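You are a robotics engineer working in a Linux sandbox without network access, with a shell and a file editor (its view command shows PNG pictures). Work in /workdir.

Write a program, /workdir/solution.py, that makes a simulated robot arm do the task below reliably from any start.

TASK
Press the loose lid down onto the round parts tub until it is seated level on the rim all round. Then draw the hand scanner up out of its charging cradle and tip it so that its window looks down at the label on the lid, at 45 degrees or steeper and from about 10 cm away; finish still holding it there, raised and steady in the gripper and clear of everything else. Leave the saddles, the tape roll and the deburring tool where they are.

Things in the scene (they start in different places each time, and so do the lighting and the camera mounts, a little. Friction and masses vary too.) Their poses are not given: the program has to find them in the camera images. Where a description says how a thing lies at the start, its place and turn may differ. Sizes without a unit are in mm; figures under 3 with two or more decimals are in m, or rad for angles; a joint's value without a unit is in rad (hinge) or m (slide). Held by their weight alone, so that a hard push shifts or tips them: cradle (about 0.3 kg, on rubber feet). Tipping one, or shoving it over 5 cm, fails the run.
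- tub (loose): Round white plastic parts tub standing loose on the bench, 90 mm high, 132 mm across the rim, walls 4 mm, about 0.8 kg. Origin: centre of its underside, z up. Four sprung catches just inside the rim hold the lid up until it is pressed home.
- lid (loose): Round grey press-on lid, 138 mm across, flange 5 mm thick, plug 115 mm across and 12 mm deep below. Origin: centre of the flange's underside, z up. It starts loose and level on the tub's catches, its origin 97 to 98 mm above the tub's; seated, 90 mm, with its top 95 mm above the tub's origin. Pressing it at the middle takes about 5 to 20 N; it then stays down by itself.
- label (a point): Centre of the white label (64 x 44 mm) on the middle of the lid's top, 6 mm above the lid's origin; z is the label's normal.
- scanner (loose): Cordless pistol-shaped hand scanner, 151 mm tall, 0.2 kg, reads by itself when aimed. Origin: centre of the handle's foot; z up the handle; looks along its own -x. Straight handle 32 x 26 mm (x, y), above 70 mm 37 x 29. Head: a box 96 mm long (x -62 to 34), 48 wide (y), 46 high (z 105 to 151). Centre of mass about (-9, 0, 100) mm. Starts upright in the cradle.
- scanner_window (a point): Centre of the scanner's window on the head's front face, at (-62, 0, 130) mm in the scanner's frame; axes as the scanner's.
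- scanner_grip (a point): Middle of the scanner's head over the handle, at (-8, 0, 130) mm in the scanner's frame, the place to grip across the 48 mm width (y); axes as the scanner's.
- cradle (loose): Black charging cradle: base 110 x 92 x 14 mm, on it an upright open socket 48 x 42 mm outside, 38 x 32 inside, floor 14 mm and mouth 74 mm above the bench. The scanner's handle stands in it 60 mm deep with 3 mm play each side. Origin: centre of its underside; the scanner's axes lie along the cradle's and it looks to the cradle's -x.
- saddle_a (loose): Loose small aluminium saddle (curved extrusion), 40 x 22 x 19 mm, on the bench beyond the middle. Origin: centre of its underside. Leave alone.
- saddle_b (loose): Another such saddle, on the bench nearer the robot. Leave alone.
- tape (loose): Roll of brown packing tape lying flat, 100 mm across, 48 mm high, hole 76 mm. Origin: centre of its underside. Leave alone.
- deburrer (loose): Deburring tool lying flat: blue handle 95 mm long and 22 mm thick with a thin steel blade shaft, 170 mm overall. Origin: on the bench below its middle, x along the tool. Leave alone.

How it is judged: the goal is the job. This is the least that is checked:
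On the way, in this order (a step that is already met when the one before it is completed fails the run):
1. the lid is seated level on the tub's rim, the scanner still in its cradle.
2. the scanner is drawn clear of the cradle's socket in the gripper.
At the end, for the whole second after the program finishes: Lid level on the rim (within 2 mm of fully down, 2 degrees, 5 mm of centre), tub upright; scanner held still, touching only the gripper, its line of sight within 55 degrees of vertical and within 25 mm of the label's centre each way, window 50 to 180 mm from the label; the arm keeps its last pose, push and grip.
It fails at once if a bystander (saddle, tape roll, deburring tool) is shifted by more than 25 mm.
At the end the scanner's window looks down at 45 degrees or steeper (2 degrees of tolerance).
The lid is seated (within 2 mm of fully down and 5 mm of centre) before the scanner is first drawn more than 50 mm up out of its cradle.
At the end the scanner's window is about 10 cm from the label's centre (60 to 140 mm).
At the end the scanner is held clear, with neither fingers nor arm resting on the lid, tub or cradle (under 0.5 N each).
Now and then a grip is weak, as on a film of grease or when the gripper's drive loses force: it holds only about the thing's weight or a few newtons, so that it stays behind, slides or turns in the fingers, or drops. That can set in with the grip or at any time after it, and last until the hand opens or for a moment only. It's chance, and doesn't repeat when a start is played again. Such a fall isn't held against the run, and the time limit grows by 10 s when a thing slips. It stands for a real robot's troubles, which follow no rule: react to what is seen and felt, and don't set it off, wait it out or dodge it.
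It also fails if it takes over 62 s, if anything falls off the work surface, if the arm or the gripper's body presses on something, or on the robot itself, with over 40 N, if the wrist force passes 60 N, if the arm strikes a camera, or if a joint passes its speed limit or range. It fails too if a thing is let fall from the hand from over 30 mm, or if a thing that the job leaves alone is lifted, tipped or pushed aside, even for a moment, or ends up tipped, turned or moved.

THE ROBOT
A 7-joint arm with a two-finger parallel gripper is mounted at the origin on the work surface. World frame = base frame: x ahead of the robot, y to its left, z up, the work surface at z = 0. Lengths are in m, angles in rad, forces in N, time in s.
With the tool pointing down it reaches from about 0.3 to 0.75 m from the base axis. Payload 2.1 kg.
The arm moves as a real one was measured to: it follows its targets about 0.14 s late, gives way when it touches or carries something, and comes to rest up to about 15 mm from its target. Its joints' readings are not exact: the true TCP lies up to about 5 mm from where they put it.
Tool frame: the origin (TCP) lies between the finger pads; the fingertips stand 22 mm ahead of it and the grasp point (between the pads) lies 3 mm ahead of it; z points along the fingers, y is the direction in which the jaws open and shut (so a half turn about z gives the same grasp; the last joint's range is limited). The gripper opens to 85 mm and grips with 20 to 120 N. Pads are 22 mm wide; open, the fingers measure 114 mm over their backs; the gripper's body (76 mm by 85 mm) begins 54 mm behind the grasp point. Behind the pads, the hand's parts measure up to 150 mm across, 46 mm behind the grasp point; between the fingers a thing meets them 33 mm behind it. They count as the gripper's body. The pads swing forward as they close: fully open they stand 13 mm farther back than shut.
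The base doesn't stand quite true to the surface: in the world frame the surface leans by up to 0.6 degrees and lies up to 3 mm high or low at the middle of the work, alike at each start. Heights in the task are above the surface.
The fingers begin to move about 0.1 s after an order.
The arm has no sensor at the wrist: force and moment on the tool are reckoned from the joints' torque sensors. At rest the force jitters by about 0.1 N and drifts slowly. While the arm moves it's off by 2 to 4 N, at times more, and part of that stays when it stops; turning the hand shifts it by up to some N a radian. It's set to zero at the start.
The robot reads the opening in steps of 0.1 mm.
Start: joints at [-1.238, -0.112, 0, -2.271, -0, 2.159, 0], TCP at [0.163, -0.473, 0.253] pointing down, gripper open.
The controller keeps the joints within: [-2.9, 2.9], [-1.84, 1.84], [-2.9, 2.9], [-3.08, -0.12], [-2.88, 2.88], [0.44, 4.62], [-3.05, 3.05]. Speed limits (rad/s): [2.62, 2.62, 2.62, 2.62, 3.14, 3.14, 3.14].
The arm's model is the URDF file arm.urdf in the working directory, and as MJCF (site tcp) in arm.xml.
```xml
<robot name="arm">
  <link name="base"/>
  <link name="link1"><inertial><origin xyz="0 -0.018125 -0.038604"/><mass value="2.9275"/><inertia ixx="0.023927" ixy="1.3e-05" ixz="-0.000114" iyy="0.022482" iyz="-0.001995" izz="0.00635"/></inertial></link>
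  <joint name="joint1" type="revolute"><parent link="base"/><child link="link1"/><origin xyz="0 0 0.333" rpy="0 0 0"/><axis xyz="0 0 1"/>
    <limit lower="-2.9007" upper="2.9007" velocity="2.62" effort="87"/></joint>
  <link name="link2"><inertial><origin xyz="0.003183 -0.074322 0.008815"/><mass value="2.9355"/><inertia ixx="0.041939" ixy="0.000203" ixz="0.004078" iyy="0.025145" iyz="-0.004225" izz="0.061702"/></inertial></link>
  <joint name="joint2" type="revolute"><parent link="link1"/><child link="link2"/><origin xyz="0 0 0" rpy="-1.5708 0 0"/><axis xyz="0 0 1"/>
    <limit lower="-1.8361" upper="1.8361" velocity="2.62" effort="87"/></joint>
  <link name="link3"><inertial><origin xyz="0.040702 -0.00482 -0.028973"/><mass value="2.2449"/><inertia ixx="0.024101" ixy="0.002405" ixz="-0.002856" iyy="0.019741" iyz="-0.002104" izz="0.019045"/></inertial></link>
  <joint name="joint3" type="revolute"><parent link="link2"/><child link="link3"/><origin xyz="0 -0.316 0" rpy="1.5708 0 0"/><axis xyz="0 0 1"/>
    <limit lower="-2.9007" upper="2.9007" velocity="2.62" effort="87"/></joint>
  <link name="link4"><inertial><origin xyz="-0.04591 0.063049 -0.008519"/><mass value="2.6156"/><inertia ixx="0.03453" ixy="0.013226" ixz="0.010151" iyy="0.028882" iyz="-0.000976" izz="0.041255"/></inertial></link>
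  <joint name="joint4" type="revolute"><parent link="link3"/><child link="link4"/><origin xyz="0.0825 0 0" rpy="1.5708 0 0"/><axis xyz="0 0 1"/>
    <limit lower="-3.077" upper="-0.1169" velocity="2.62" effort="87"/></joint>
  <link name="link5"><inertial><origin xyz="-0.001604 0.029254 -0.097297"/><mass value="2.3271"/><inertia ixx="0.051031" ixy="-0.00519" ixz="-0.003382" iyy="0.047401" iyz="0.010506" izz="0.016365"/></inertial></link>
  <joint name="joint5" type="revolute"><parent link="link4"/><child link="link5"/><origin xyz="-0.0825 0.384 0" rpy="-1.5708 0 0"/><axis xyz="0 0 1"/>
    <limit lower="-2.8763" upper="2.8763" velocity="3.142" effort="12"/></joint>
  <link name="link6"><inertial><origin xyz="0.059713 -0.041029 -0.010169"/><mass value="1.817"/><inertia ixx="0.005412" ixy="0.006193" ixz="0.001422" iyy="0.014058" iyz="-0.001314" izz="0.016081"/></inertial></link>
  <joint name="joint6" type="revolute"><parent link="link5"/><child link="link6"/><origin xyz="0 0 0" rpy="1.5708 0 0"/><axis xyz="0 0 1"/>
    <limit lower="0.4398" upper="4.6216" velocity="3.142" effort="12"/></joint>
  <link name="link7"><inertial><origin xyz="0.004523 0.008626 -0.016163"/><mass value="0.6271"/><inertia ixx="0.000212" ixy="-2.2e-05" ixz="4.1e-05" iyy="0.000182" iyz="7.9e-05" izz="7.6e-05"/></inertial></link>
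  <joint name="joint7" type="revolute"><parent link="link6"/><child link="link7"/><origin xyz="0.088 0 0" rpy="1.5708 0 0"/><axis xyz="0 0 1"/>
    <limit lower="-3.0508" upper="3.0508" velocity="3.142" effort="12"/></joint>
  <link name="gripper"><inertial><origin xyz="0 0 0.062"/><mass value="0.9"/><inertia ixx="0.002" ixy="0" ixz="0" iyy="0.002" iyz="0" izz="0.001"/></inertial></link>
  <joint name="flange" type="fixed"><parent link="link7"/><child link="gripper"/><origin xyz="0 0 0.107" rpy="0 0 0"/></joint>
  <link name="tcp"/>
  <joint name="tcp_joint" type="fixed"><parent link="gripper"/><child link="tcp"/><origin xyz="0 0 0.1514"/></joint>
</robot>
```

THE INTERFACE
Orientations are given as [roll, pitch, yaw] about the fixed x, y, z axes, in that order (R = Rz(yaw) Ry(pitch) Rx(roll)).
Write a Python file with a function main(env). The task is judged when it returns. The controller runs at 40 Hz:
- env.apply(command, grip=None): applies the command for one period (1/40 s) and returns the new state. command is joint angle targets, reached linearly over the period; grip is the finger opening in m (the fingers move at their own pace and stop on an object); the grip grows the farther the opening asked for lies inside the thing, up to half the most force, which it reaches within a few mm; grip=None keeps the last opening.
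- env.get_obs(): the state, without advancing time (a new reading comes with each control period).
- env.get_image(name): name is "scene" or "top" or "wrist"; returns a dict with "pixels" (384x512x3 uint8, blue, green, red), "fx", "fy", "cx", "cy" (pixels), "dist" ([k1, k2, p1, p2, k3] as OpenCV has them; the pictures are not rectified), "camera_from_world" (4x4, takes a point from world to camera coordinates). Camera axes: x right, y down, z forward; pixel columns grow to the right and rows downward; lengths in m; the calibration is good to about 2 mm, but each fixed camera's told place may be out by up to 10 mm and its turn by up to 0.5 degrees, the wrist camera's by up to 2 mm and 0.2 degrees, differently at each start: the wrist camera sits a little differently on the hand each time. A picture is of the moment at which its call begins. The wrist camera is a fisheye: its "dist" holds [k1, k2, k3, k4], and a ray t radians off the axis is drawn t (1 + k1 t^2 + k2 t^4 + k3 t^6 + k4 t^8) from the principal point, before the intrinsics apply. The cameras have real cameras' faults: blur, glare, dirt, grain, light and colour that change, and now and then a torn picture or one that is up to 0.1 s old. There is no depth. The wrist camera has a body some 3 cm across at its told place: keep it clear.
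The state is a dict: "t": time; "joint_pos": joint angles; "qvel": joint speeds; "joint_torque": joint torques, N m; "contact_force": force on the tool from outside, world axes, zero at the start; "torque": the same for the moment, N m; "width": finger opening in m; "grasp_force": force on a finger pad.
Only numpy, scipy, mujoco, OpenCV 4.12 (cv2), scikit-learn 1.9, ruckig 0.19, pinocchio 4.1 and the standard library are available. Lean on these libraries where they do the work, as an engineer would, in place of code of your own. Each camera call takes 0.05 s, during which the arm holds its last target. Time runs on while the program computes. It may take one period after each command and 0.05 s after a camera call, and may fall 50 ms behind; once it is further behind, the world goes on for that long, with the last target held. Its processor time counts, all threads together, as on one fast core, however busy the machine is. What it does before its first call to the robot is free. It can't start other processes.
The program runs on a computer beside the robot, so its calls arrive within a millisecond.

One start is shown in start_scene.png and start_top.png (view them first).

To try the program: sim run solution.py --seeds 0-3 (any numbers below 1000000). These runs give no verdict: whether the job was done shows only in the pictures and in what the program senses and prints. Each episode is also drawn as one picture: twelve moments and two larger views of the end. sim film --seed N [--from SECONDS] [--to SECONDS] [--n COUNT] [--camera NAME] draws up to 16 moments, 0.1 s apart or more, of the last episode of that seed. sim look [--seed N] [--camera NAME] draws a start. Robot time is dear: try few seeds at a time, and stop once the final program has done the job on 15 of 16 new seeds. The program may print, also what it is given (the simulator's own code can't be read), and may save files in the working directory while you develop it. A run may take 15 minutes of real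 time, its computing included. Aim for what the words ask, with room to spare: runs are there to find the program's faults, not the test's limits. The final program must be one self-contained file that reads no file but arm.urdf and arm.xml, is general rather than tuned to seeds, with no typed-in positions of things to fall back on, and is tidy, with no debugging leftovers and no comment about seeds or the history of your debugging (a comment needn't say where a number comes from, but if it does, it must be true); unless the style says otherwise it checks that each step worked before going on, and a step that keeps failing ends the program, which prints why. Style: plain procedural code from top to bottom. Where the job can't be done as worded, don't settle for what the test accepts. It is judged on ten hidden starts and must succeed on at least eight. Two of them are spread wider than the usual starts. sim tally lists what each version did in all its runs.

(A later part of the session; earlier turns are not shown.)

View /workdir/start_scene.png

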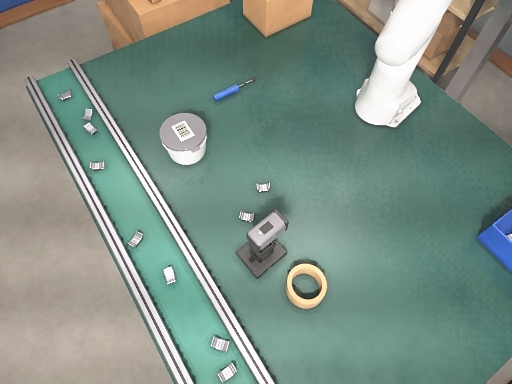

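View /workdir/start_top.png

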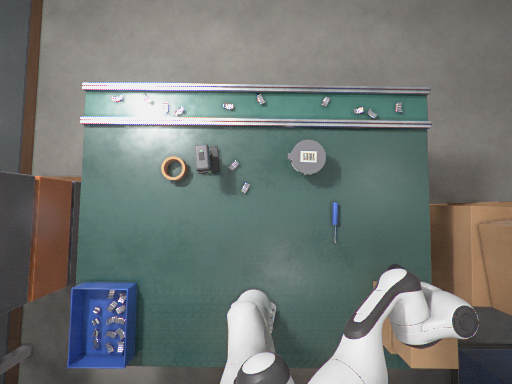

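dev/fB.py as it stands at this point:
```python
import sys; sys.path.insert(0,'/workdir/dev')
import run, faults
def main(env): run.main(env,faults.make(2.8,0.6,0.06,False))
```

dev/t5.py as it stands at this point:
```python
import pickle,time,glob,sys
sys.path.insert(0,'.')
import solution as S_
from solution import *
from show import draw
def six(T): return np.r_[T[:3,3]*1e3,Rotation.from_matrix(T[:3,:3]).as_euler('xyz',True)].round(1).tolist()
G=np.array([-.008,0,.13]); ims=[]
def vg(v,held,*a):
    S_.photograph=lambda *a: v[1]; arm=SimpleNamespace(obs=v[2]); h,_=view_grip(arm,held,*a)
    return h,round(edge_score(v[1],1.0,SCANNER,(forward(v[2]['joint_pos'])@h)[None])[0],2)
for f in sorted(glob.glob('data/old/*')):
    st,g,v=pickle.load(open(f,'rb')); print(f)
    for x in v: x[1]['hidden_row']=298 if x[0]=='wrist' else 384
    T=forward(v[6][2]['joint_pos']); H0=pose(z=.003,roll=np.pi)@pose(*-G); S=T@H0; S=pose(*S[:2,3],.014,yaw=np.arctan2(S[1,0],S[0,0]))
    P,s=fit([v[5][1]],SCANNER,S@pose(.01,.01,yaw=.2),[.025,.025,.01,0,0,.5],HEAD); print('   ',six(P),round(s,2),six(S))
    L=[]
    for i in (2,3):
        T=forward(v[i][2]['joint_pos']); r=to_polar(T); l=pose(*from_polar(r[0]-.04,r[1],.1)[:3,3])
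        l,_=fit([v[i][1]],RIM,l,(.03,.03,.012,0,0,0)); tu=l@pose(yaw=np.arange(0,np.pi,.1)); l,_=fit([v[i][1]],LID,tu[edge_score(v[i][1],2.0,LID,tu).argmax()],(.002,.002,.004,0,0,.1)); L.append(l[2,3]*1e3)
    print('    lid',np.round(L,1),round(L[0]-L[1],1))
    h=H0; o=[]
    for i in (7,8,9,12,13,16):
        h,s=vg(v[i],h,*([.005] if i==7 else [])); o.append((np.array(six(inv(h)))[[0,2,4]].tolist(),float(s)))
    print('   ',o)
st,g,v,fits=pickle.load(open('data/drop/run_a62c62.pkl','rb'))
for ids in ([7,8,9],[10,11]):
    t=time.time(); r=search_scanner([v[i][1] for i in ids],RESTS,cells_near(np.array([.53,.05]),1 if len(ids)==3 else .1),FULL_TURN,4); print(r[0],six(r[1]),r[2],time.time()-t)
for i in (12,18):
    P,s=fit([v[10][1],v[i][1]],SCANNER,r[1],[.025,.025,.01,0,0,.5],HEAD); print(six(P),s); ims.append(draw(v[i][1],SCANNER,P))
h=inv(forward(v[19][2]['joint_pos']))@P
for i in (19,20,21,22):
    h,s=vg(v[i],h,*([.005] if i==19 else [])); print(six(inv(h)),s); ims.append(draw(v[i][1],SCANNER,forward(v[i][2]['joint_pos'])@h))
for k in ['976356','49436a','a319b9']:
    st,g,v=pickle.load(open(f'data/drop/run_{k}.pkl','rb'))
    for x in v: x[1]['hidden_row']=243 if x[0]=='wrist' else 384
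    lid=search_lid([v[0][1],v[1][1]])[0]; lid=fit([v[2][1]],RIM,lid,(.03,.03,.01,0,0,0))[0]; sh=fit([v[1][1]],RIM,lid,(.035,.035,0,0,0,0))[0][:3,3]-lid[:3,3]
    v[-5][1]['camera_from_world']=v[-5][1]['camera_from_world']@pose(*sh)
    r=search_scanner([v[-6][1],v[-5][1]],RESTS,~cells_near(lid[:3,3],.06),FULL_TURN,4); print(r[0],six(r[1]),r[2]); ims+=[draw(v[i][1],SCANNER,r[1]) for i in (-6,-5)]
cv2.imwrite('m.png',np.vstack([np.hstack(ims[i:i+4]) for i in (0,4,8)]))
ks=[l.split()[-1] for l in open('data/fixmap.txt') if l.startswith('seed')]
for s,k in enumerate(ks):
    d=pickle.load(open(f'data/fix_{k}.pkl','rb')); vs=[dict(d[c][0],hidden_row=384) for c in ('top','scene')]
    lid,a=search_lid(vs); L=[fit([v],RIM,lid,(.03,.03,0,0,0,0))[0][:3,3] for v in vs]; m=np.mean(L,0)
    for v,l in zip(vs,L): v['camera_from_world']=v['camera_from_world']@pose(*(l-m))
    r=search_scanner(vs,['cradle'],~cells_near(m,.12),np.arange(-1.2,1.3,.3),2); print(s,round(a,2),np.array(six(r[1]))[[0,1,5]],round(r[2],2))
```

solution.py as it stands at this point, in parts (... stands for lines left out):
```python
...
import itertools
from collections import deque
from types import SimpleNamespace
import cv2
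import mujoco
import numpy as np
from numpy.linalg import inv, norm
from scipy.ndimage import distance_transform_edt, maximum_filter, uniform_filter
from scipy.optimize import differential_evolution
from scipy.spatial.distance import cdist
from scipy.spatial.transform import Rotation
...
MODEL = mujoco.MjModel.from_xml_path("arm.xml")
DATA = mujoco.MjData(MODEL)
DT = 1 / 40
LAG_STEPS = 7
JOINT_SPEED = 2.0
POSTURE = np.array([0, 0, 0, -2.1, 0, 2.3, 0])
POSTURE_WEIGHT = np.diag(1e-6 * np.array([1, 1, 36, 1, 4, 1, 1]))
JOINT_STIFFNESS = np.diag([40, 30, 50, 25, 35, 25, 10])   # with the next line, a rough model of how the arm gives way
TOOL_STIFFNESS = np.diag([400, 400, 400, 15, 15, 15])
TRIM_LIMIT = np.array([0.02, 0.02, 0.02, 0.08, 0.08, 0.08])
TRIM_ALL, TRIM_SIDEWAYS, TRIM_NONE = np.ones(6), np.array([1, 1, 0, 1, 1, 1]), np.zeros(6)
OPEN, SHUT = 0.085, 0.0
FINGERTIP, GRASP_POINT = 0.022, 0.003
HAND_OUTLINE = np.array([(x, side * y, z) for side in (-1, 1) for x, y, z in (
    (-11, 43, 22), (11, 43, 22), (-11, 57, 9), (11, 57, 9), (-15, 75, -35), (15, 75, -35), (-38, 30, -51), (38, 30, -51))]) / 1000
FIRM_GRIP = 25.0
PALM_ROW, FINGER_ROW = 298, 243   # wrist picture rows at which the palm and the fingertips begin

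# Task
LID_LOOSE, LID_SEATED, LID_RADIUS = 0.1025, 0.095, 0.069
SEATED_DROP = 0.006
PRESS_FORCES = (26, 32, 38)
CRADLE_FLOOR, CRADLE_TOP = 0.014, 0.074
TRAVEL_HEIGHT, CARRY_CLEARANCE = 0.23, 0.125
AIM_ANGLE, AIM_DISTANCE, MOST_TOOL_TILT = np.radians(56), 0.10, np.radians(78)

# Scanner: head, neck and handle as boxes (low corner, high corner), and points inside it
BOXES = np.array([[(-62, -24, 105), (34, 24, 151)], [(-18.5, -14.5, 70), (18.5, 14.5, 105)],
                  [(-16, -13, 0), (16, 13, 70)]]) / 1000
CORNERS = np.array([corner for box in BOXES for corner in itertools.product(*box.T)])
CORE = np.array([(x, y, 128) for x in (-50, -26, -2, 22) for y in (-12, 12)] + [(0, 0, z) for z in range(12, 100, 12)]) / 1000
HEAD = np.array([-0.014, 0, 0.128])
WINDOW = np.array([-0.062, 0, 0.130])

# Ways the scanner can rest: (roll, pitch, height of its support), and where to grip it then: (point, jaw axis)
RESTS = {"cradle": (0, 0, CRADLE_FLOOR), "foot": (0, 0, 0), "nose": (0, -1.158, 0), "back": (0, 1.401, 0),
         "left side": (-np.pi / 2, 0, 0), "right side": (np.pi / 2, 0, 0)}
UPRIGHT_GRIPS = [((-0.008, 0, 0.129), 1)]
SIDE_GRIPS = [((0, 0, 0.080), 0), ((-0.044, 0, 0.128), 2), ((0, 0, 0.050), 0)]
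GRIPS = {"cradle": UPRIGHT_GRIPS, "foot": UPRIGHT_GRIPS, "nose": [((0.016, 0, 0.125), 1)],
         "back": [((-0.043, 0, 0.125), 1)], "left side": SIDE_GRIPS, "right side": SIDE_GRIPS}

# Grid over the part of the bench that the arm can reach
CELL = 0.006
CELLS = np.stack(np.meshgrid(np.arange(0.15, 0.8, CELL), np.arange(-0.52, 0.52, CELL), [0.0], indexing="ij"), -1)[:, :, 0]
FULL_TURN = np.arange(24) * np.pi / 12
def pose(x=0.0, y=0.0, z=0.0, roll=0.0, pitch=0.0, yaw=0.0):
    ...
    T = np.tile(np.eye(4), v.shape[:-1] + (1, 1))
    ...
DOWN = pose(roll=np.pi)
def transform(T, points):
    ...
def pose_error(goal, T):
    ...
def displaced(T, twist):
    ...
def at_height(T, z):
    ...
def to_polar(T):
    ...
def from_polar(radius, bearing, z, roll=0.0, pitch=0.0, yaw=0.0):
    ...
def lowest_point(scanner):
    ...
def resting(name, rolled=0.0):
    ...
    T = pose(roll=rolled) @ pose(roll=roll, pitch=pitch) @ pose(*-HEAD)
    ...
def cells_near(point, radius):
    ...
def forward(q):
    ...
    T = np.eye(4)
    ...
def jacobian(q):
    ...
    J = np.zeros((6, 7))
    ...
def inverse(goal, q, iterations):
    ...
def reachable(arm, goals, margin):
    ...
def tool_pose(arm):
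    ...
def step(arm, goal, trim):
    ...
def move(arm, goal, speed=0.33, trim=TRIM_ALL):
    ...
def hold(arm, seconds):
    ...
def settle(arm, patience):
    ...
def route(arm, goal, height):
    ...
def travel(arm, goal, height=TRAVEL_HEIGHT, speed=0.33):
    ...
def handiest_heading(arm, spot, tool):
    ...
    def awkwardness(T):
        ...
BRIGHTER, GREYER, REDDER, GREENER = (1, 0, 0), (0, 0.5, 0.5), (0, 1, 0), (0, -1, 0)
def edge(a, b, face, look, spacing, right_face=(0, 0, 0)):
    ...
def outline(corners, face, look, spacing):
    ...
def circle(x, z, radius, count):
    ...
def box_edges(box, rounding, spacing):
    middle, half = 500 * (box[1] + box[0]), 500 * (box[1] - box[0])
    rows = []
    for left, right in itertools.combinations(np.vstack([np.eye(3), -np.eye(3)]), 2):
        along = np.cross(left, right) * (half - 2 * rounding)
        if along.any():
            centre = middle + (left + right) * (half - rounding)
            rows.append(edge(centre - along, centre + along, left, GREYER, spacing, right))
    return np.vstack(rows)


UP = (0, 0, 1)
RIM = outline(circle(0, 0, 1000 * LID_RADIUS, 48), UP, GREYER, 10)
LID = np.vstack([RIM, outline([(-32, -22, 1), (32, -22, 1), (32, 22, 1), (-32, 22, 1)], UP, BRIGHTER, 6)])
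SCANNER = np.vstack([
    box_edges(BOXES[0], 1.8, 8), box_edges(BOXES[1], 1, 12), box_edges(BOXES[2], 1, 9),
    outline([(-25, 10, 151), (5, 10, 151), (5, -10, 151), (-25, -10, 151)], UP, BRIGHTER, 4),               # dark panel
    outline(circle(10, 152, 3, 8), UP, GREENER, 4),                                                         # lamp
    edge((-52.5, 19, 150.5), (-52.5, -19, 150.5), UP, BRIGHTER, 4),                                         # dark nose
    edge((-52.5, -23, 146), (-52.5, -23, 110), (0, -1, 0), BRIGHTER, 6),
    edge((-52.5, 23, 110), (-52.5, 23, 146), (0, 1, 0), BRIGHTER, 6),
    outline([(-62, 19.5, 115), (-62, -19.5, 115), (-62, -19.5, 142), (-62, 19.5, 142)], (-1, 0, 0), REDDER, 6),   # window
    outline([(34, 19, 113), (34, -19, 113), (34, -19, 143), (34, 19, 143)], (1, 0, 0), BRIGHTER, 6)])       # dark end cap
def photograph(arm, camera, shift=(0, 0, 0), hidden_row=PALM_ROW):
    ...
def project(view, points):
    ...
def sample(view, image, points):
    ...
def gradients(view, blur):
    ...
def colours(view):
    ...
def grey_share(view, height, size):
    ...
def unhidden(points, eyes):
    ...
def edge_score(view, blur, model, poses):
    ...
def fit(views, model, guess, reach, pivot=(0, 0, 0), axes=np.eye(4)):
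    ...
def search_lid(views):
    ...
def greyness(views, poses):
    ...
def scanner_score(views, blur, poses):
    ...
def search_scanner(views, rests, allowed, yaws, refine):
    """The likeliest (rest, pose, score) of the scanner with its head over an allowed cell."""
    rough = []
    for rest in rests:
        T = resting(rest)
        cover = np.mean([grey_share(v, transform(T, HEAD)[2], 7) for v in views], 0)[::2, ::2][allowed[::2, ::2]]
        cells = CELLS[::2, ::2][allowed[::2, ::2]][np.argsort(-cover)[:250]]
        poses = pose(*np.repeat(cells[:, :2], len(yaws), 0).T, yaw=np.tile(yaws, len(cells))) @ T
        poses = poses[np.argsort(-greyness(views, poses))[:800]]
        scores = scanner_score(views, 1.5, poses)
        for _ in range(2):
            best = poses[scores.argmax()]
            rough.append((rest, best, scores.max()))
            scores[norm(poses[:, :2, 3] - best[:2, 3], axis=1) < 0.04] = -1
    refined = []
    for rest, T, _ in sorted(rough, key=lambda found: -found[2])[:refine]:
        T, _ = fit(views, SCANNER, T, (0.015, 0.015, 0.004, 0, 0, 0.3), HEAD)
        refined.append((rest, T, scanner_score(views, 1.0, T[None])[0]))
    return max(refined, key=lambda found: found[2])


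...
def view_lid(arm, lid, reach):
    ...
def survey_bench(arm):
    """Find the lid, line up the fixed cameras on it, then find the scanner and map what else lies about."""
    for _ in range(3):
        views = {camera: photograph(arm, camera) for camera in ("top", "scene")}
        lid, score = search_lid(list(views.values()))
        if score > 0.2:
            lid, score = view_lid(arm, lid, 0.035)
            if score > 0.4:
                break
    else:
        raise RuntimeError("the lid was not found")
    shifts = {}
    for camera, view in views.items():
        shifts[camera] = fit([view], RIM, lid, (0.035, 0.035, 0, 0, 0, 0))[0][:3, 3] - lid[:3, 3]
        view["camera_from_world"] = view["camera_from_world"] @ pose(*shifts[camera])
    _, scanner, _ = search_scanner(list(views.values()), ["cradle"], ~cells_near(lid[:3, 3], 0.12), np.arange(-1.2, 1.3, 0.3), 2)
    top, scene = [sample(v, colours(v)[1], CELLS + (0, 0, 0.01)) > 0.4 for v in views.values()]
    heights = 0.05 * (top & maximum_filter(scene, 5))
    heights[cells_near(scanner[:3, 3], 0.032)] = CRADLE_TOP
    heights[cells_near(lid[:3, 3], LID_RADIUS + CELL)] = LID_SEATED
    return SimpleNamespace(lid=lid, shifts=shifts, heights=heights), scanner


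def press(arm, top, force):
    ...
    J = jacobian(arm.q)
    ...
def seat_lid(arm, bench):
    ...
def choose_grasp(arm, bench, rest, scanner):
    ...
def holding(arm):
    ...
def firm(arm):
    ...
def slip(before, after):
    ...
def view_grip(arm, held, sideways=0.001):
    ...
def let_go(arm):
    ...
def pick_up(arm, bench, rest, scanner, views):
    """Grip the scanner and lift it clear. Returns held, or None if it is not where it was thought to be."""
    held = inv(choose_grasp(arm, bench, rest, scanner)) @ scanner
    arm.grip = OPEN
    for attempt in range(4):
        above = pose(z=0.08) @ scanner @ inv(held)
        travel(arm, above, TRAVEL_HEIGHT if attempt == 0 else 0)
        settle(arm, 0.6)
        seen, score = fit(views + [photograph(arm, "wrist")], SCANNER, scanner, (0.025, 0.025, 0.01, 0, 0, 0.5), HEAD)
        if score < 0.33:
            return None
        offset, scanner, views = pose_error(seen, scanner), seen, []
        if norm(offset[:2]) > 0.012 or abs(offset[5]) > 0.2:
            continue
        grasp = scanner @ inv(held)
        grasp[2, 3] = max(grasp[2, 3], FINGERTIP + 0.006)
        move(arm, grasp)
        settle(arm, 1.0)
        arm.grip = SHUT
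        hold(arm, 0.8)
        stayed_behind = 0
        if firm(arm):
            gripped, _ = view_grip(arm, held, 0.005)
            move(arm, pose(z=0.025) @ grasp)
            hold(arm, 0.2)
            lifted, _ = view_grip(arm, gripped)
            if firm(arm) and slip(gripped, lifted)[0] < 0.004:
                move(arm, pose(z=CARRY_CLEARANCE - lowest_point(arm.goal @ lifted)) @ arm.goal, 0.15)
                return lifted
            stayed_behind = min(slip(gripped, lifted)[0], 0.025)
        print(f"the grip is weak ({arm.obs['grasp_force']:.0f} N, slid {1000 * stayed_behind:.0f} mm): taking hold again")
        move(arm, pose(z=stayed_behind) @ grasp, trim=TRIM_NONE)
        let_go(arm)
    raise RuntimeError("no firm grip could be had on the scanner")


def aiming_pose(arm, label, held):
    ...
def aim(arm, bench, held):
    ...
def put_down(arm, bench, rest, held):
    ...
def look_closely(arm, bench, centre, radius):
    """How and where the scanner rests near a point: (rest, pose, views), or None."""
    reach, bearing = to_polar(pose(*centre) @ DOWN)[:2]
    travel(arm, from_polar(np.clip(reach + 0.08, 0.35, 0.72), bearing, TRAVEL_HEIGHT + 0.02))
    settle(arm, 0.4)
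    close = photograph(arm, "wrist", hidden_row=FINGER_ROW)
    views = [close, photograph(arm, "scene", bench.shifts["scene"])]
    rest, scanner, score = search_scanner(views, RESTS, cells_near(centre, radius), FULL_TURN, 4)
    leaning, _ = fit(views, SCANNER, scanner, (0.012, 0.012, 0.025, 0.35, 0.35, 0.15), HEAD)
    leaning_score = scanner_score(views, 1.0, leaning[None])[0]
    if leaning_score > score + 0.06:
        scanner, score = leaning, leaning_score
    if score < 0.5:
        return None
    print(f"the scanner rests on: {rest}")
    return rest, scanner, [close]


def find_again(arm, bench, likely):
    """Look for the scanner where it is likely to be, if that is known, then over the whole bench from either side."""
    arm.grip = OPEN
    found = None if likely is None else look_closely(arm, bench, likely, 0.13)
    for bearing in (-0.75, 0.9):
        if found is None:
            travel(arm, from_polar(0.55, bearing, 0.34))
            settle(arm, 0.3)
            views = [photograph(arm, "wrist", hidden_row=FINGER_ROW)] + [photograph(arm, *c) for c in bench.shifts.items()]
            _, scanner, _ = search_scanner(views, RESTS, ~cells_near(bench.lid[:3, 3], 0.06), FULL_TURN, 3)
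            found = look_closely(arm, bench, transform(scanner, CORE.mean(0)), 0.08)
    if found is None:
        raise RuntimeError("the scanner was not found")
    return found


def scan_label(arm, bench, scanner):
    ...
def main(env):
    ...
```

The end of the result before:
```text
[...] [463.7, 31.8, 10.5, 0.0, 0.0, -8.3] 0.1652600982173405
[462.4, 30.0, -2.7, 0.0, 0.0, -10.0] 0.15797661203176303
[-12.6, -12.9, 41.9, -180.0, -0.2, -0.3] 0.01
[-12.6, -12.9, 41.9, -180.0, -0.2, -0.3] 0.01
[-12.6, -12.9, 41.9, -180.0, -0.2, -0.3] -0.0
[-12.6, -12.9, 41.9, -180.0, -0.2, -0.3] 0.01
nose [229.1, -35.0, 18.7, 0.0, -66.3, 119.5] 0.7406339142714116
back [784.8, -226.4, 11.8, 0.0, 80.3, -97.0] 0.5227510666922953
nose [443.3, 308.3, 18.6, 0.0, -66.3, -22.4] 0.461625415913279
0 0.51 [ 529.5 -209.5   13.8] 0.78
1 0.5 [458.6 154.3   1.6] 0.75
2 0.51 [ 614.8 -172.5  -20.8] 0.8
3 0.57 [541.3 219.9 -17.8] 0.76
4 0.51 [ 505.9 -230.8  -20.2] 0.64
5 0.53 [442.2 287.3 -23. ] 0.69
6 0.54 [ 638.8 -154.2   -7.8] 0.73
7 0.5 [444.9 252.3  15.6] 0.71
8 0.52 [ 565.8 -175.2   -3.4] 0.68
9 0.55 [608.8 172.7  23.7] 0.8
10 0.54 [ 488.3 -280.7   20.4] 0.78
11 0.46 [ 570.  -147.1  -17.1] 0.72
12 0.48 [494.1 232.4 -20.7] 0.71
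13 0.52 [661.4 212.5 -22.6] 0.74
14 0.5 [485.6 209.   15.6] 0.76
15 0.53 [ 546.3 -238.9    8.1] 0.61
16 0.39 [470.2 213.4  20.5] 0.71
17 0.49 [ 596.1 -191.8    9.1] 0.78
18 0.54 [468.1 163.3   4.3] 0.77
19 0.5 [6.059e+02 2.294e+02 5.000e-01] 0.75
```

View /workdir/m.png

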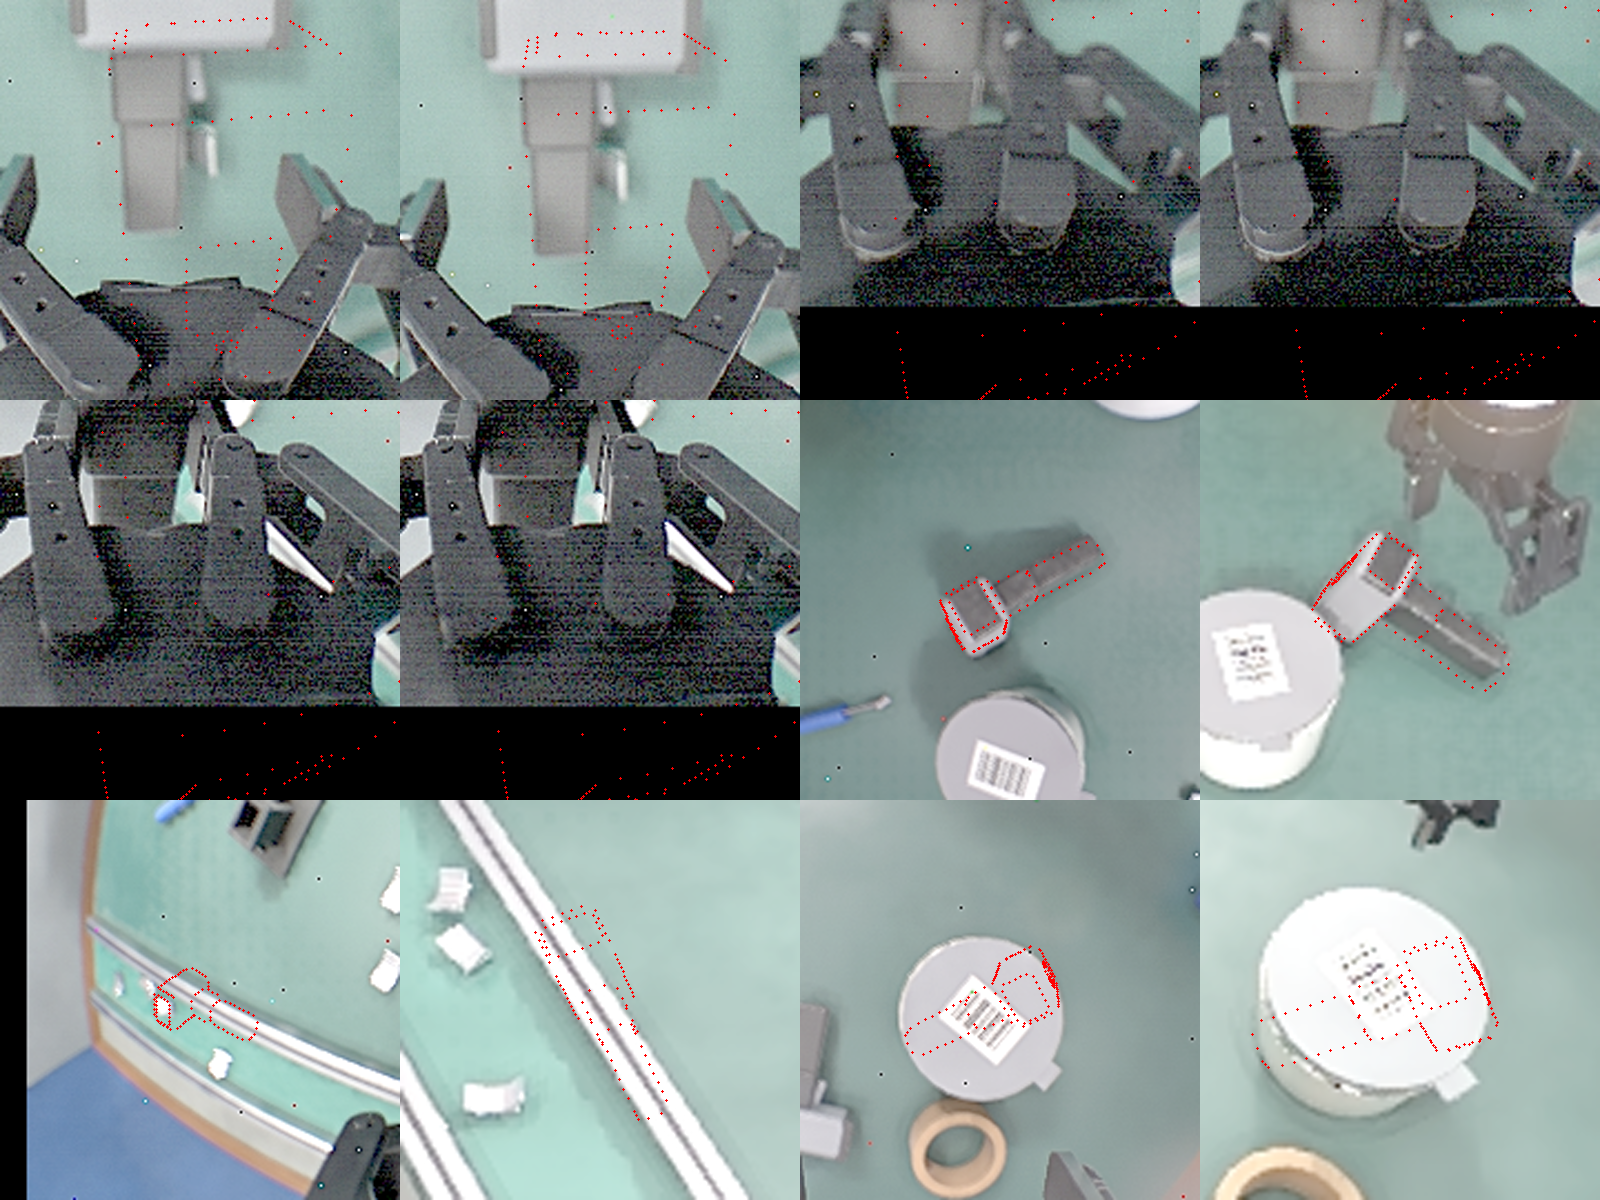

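```bash
cd /workdir; python - <<'E'
s=open('solution.py').read()
s=s.replace("SEATED_DROP = 0.006","SEATED_DROP = 0.0057")
s=s.replace("    return SimpleNamespace(lid=lid, shifts=shifts, heights=heights), scanner","    vacant = (heights == 0) | cells_near(scanner[:3, 3], 0.09)\n    return SimpleNamespace(lid=lid, shifts=shifts, heights=heights, vacant=vacant), scanner")
s=s.replace("RESTS, ~cells_near(bench.lid[:3, 3], 0.06), FULL_TURN, 3)","RESTS, bench.vacant, FULL_TURN, 3)")
s=s.replace("reach, bearing = to_polar(pose(*centre) @ DOWN)[:2]\n    travel(arm, from_polar(np.clip(reach + 0.08, 0.35, 0.72), bearing, TRAVEL_HEIGHT + 0.02))","distance, bearing = to_polar(pose(*centre) @ DOWN)[:2]\n    travel(arm, from_polar(np.clip(distance + 0.08, 0.35, 0.76), bearing, TRAVEL_HEIGHT + 0.02))")
open('solution.py','w').write(s)
s=open('dev/t5.py').read()
s=s.replace("np.array([.53,.05])","np.array([.45,.03])").replace("=243 if","=298 if").replace("glob.glob('data/old/*')","[]")
s=s[:s.index("ks=[")]
open('dev/t6.py','w').write(s)
E
python dev/t6.py
```

View /workdir/m.png

```text
right side [533.7, 7.3, 21.2, 90.0, -0.0, -100.9] 0.7272529920876944 2.297018527984619
right side [530.6, 3.7, 20.6, 90.0, 0.0, -102.3] 0.728835558362406 1.5178592205047607
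[531.5, 4.2, 28.4, 90.0, 0.0, -101.0] 0.49328115568641445
[531.4, 3.5, 28.9, 90.0, -0.0, -101.4] 0.49344868054507485
[-0.5, 14.3, 86.6, -105.6, 88.9, 164.4] 0.39
[-0.4, 14.2, 86.9, -106.7, 88.9, 163.3] 0.39
[-0.1, 10.9, 85.5, -18.8, 86.8, -108.8] 0.37
[-0.1, 10.9, 85.5, -18.8, 86.8, -108.8] 0.37
nose [229.1, -35.0, 18.7, 0.0, -66.3, 119.5] 0.7406339142714116
back [780.3, 230.1, 15.0, 0.0, 80.3, -92.1] 0.5053357521937094
left side [468.3, 204.0, 24.8, -90.0, 0.0, -67.1] 0.772226961003146
```

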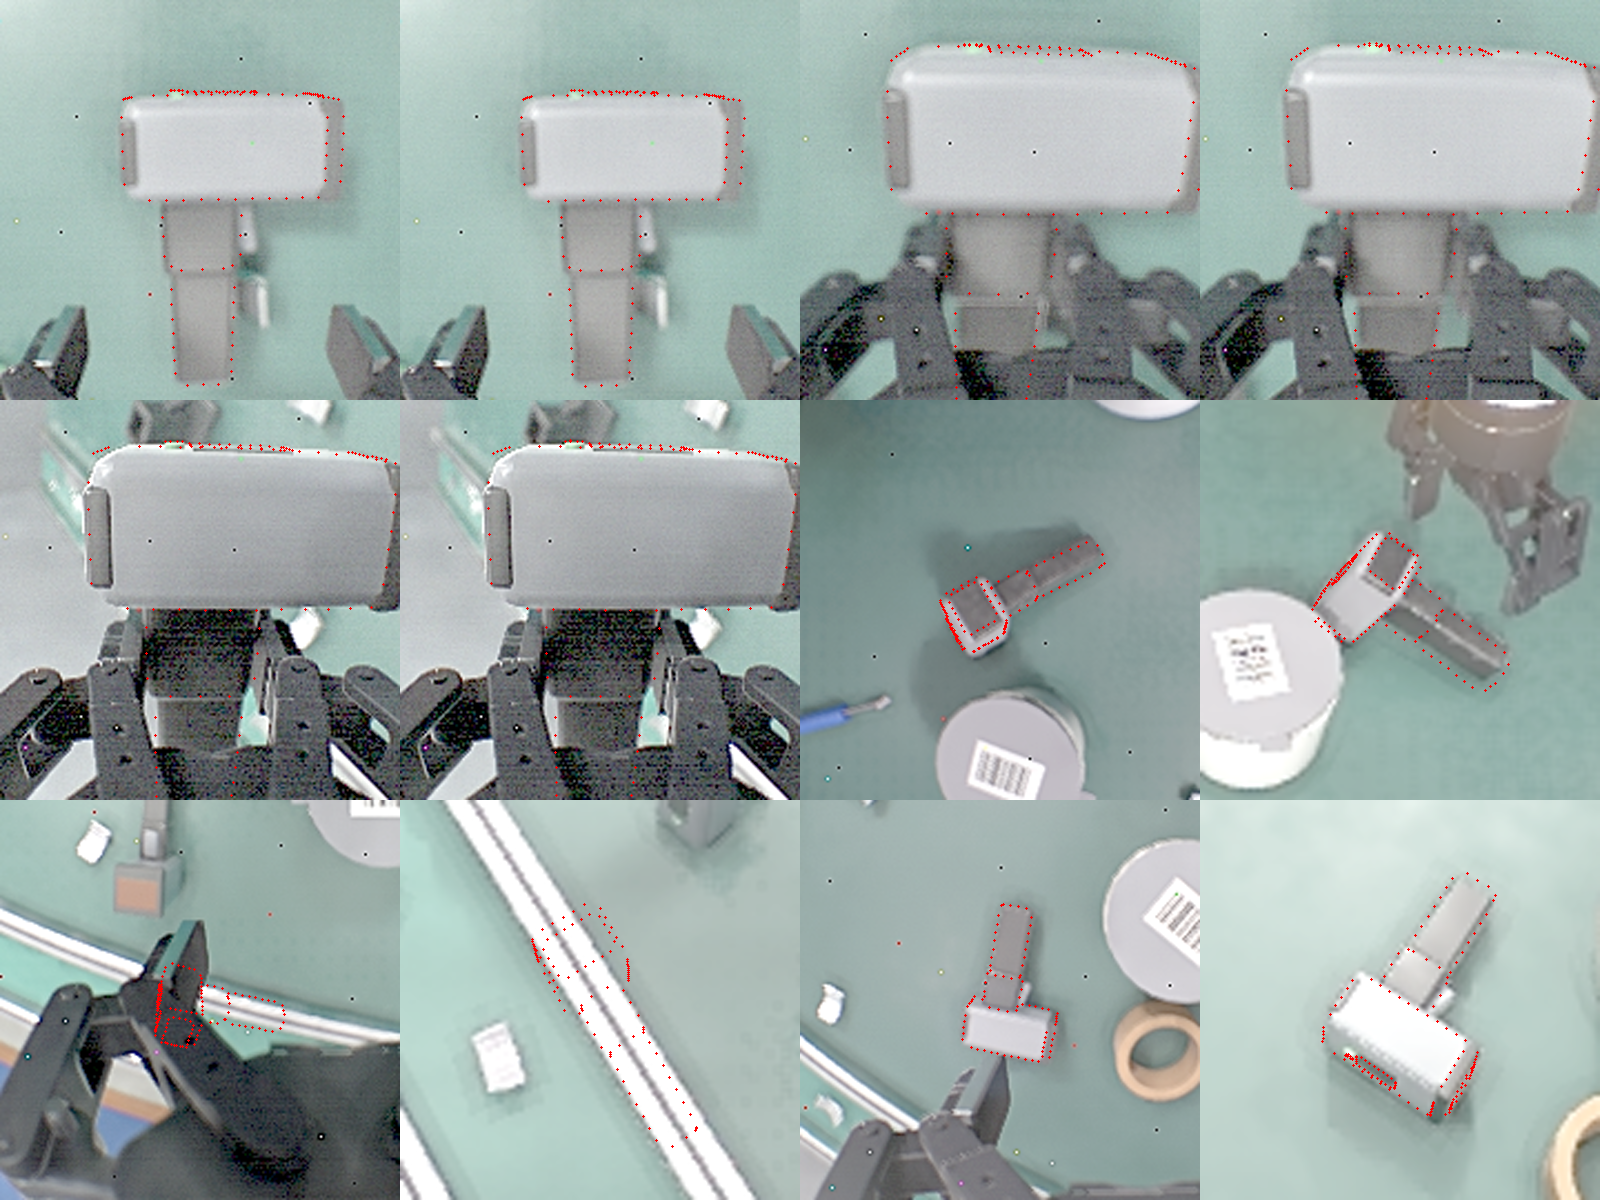

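```bash
cd /workdir; python - <<'E'
s=open('solution.py').read()
s=s.replace("box_edges(BOXES[0], 1.8, 8)","box_edges(BOXES[0], 1.2, 8)").replace("(0.015, 0.015, 0.004, 0, 0, 0.3)","(0.015, 0.015, 0, 0, 0, 0.3)").replace("(0.025, 0.025, 0.01, 0, 0, 0.5)","(0.025, 0.025, 0.005, 0, 0, 0.5)")
s=s.replace("box_edges(BOXES[1], 1, 12), box_edges(BOXES[2], 1, 9)","box_edges(BOXES[1], 0.6, 12), box_edges(BOXES[2], 0.6, 9)")
s=s.replace("SIDE_GRIPS = [((0, 0, 0.080), 0)","SIDE_GRIPS = [((0, 0, 0.078), 0)")
open('solution.py','w').write(s)
s=open('dev/t6.py').read()
s=s.replace("    r=search_scanner([v[-6][1],v[-5][1]],RESTS,~cells_near(lid[:3,3],.06),FULL_TURN,4)","    top,scene=[sample(w,colours(w)[1],CELLS+(0,0,.01))>.4 for w in (v[0][1],v[1][1])]; vac=~(top&maximum_filter(scene,5))|cells_near(forward(v[6][2]['joint_pos'])[:3,3],.09)\n    r=search_scanner([v[-6][1],v[-5][1]],RESTS,vac,FULL_TURN,4)").replace("[.025,.025,.01,","[.025,.025,.02,")
open('dev/t6.py','w').write(s)
E
python dev/t6.py; python dev/t5.py | head -36 | grep '\[(' ; sim run dev/fB.py --seeds 15,16
```

```text
right side [534.3, 7.6, 24.0, 90.0, 0.0, -100.8] 0.7225731125500985 2.323092460632324
right side [531.5, 4.0, 24.0, 90.0, 0.0, -102.2] 0.7110748082310003 1.4116148948669434
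[531.9, 4.4, 26.7, 90.0, 0.0, -101.1] 0.4824523462245244
[531.8, 3.7, 26.1, 90.0, 0.0, -101.4] 0.47880542769350787
[1.3, 17.1, 87.2, -99.8, 88.9, 170.2] 0.38
[1.7, 18.0, 87.5, -103.6, 88.9, 166.4] 0.39
[2.5, 19.6, 87.2, -111.8, 88.9, 158.2] 0.39
[2.5, 19.6, 87.2, -111.8, 88.9, 158.2] 0.37
nose [229.0, -36.9, 14.7, -0.0, -66.3, 119.6] 0.7372528518865937
left side [776.4, -328.4, 24.0, -90.0, 0.0, -177.6] 0.48422082435642005
left side [467.8, 204.7, 24.0, -90.0, -0.0, -67.1] 0.7662980543917751
    [([-6.0, 131.4, -0.4], 0.6), ([-6.0, 131.4, -0.4], 0.6), ([-6.0, 131.4, -0.4], 0.6), ([-5.4, 130.6, -0.8], 0.57), ([-4.5, 131.6, -5.3], 0.59), ([-4.5, 131.6, -5.3], 0.59)]
    [([-9.0, 134.6, -0.1], 0.53), ([-9.0, 134.6, -0.1], 0.54), ([-9.0, 134.6, -0.1], 0.53), ([-8.3, 134.7, -0.3], 0.57), ([-8.7, 134.4, -1.5], 0.52), ([-8.7, 134.4, -1.5], 0.52)]
    [([-6.3, 134.4, -0.5], 0.58), ([-6.3, 134.4, -0.5], 0.59), ([-6.3, 134.4, -0.5], 0.61), ([-6.3, 134.4, -0.5], 0.57), ([-6.3, 134.4, -0.5], 0.55), ([-6.3, 134.4, -0.5], 0.54)]
    [([-8.4, 134.2, 0.1], 0.52), ([-7.9, 164.2, -0.2], 0.55), ([-7.9, 164.2, -0.2], 0.02), ([-7.9, 164.2, -0.2], -0.01), ([-7.9, 164.2, -0.2], -0.06), ([-7.9, 164.2, -0.2], -0.05)]
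    [([-8.2, 131.8, 0.2], 0.51), ([-8.2, 131.8, 0.2], 0.53), ([-8.2, 131.8, 0.2], 0.56), ([-8.2, 131.8, 0.2], 0.53), ([-8.2, 131.8, 0.2], 0.5), ([-8.2, 131.8, 0.2], 0.51)]
    [([-7.3, 130.9, 0.1], 0.58), ([-7.3, 130.9, 0.1], 0.59), ([-7.3, 130.9, 0.1], 0.59), ([-7.3, 130.9, 0.1], 0.54), ([-7.3, 130.9, 0.1], 0.5), ([-7.3, 130.9, 0.1], 0.5)]
    [([-6.9, 132.6, 0.2], 0.56), ([-6.9, 132.6, 0.2], 0.57), ([-6.6, 136.9, 0.9], 0.61), ([-6.6, 136.9, 0.9], 0.6), ([-6.6, 136.9, 0.9], 0.57), ([-6.6, 136.9, 0.9], 0.57)]
    [([-7.7, 133.1, -0.5], 0.58), ([-7.7, 133.1, -0.5], 0.59), ([-7.7, 133.1, -0.5], 0.6), ([-7.7, 133.1, -0.5], 0.57), ([-7.7, 133.1, -0.5], 0.54), ([-7.7, 133.1, -0.5], 0.55)]
    [([-7.9, 133.7, 0.5], 0.57), ([-7.9, 133.7, 0.5], 0.57), ([-7.9, 133.7, 0.5], 0.59), ([-7.1, 133.3, -0.2], 0.56), ([-7.8, 133.5, -0.3], 0.52), ([-7.8, 133.5, -0.3], 0.52)]
seed 15: ran (35.63 s, 4.8 s of it while the program computed)
  peaks (forces smoothed over 0.04 s; joint_speed as a share of its limit): {'wrist_N': 26.27, 'joint_speed': 0.65}
  printed:
      . 4.1 view_lid [517.3, 180.7, 102.7, 0.0, 0.0, -0.5] 0.68
      . 4.8 search cradle [549.3, -245.8, 14.0, 0.0, 0.0, -9.5] 0.66
      . 12.3 view_lid [517.4, 180.7, 96.3, 0.0, 0.0, -0.6] 0.68
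    pressed with 26 N: the lid is down by 6.4 mm
      . 15.5 pick_up [548.1, -249.6, 16.4, 0.0, 0.0, -5.9] 0.54
      . 18.7 grip [-9.9, 2.6, 135.7, 180.0, -0.1, 0.0] d 4.9 0.1 [0.51, 0.51] w 47.6 F 61
      . 19.8 grip [-9.9, 2.6, 135.7, 180.0, -0.1, 0.0] d 0.0 0.0 [0.52, 0.52] w 47.6 F 61
    the scanner is not in the hand: looking for it
      . 30.1 search nose [765.5, 62.1, 14.7, 0.0, -66.3, 80.4] 0.47
      . 34.0 search right side [702.6, -131.3, 24.0, 90.0, 0.0, 154.2] 0.6
      . 34.3 look_closely [698.7, -117.2, -4.8, 71.1, -6.9, 153.6] 0.36
    the scanner rests on: right side
    stopped: the hand cannot get at the scanner where it lies
    log 50a81f
seed 16: ran (46.29 s, 9.04 s of it while the program computed)
  peaks (forces smoothed over 0.04 s; joint_speed as a share of its limit): {'wrist_N': 25.86, 'joint_speed': 0.65}
  printed:
      . 3.6 view_lid [649.2, -191.4, 102.7, 0.0, 0.0, 143.0] 0.67
      . 4.1 search cradle [473.9, 202.1, 14.0, 0.0, 0.0, 20.5] 0.69
      . 11.8 view_lid [649.3, -191.3, 96.1, 0.0, 0.0, 143.0] 0.67
    pressed with 26 N: the lid is down by 6.6 mm
      . 15.1 pick_up [471.3, 208.6, 13.6, 0.0, 0.0, 15.3] 0.58
      . 17.9 grip [-6.9, 2.2, 133.7, 180.0, -1.1, 0.0] d 3.0 1.1 [0.56, 0.56] w 47.7 F 61
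      . 18.9 grip [-6.9, 2.2, 133.7, 180.0, -1.1, 0.0] d 0.0 0.0 [0.55, 0.55] w 47.7 F 61
    the scanner is not in the hand: looking for it
      . 29.1 search right side [775.8, 178.2, 24.0, 90.0, 0.0, 179.5] 0.44
      . 34.2 search back [778.8, 310.1, 15.8, 0.0, 80.3, -90.7] 0.47
      . 34.6 look_closely [775.3, 320.9, 14.3, -11.6, 81.7, -101.5] 0.23
      . 39.4 search left side [773.7, -309.4, 24.0, -90.0, 0.0, -176.6] 0.46
      . 44.6 search back [773.1, -203.7, 15.8, -0.0, 80.3, -86.0] 0.42
      . 45.0 look_closely [772.7, -207.7, 5.1, -12.7, 74.9, -99.8] 0.17
    stopped: the scanner was not found
    log 2fcc8f
seed 15 drawn, picture: /workdir/pics/film_42_15.png
seed 16 drawn, picture: /workdir/pics/film_42_16.png
2 run
```

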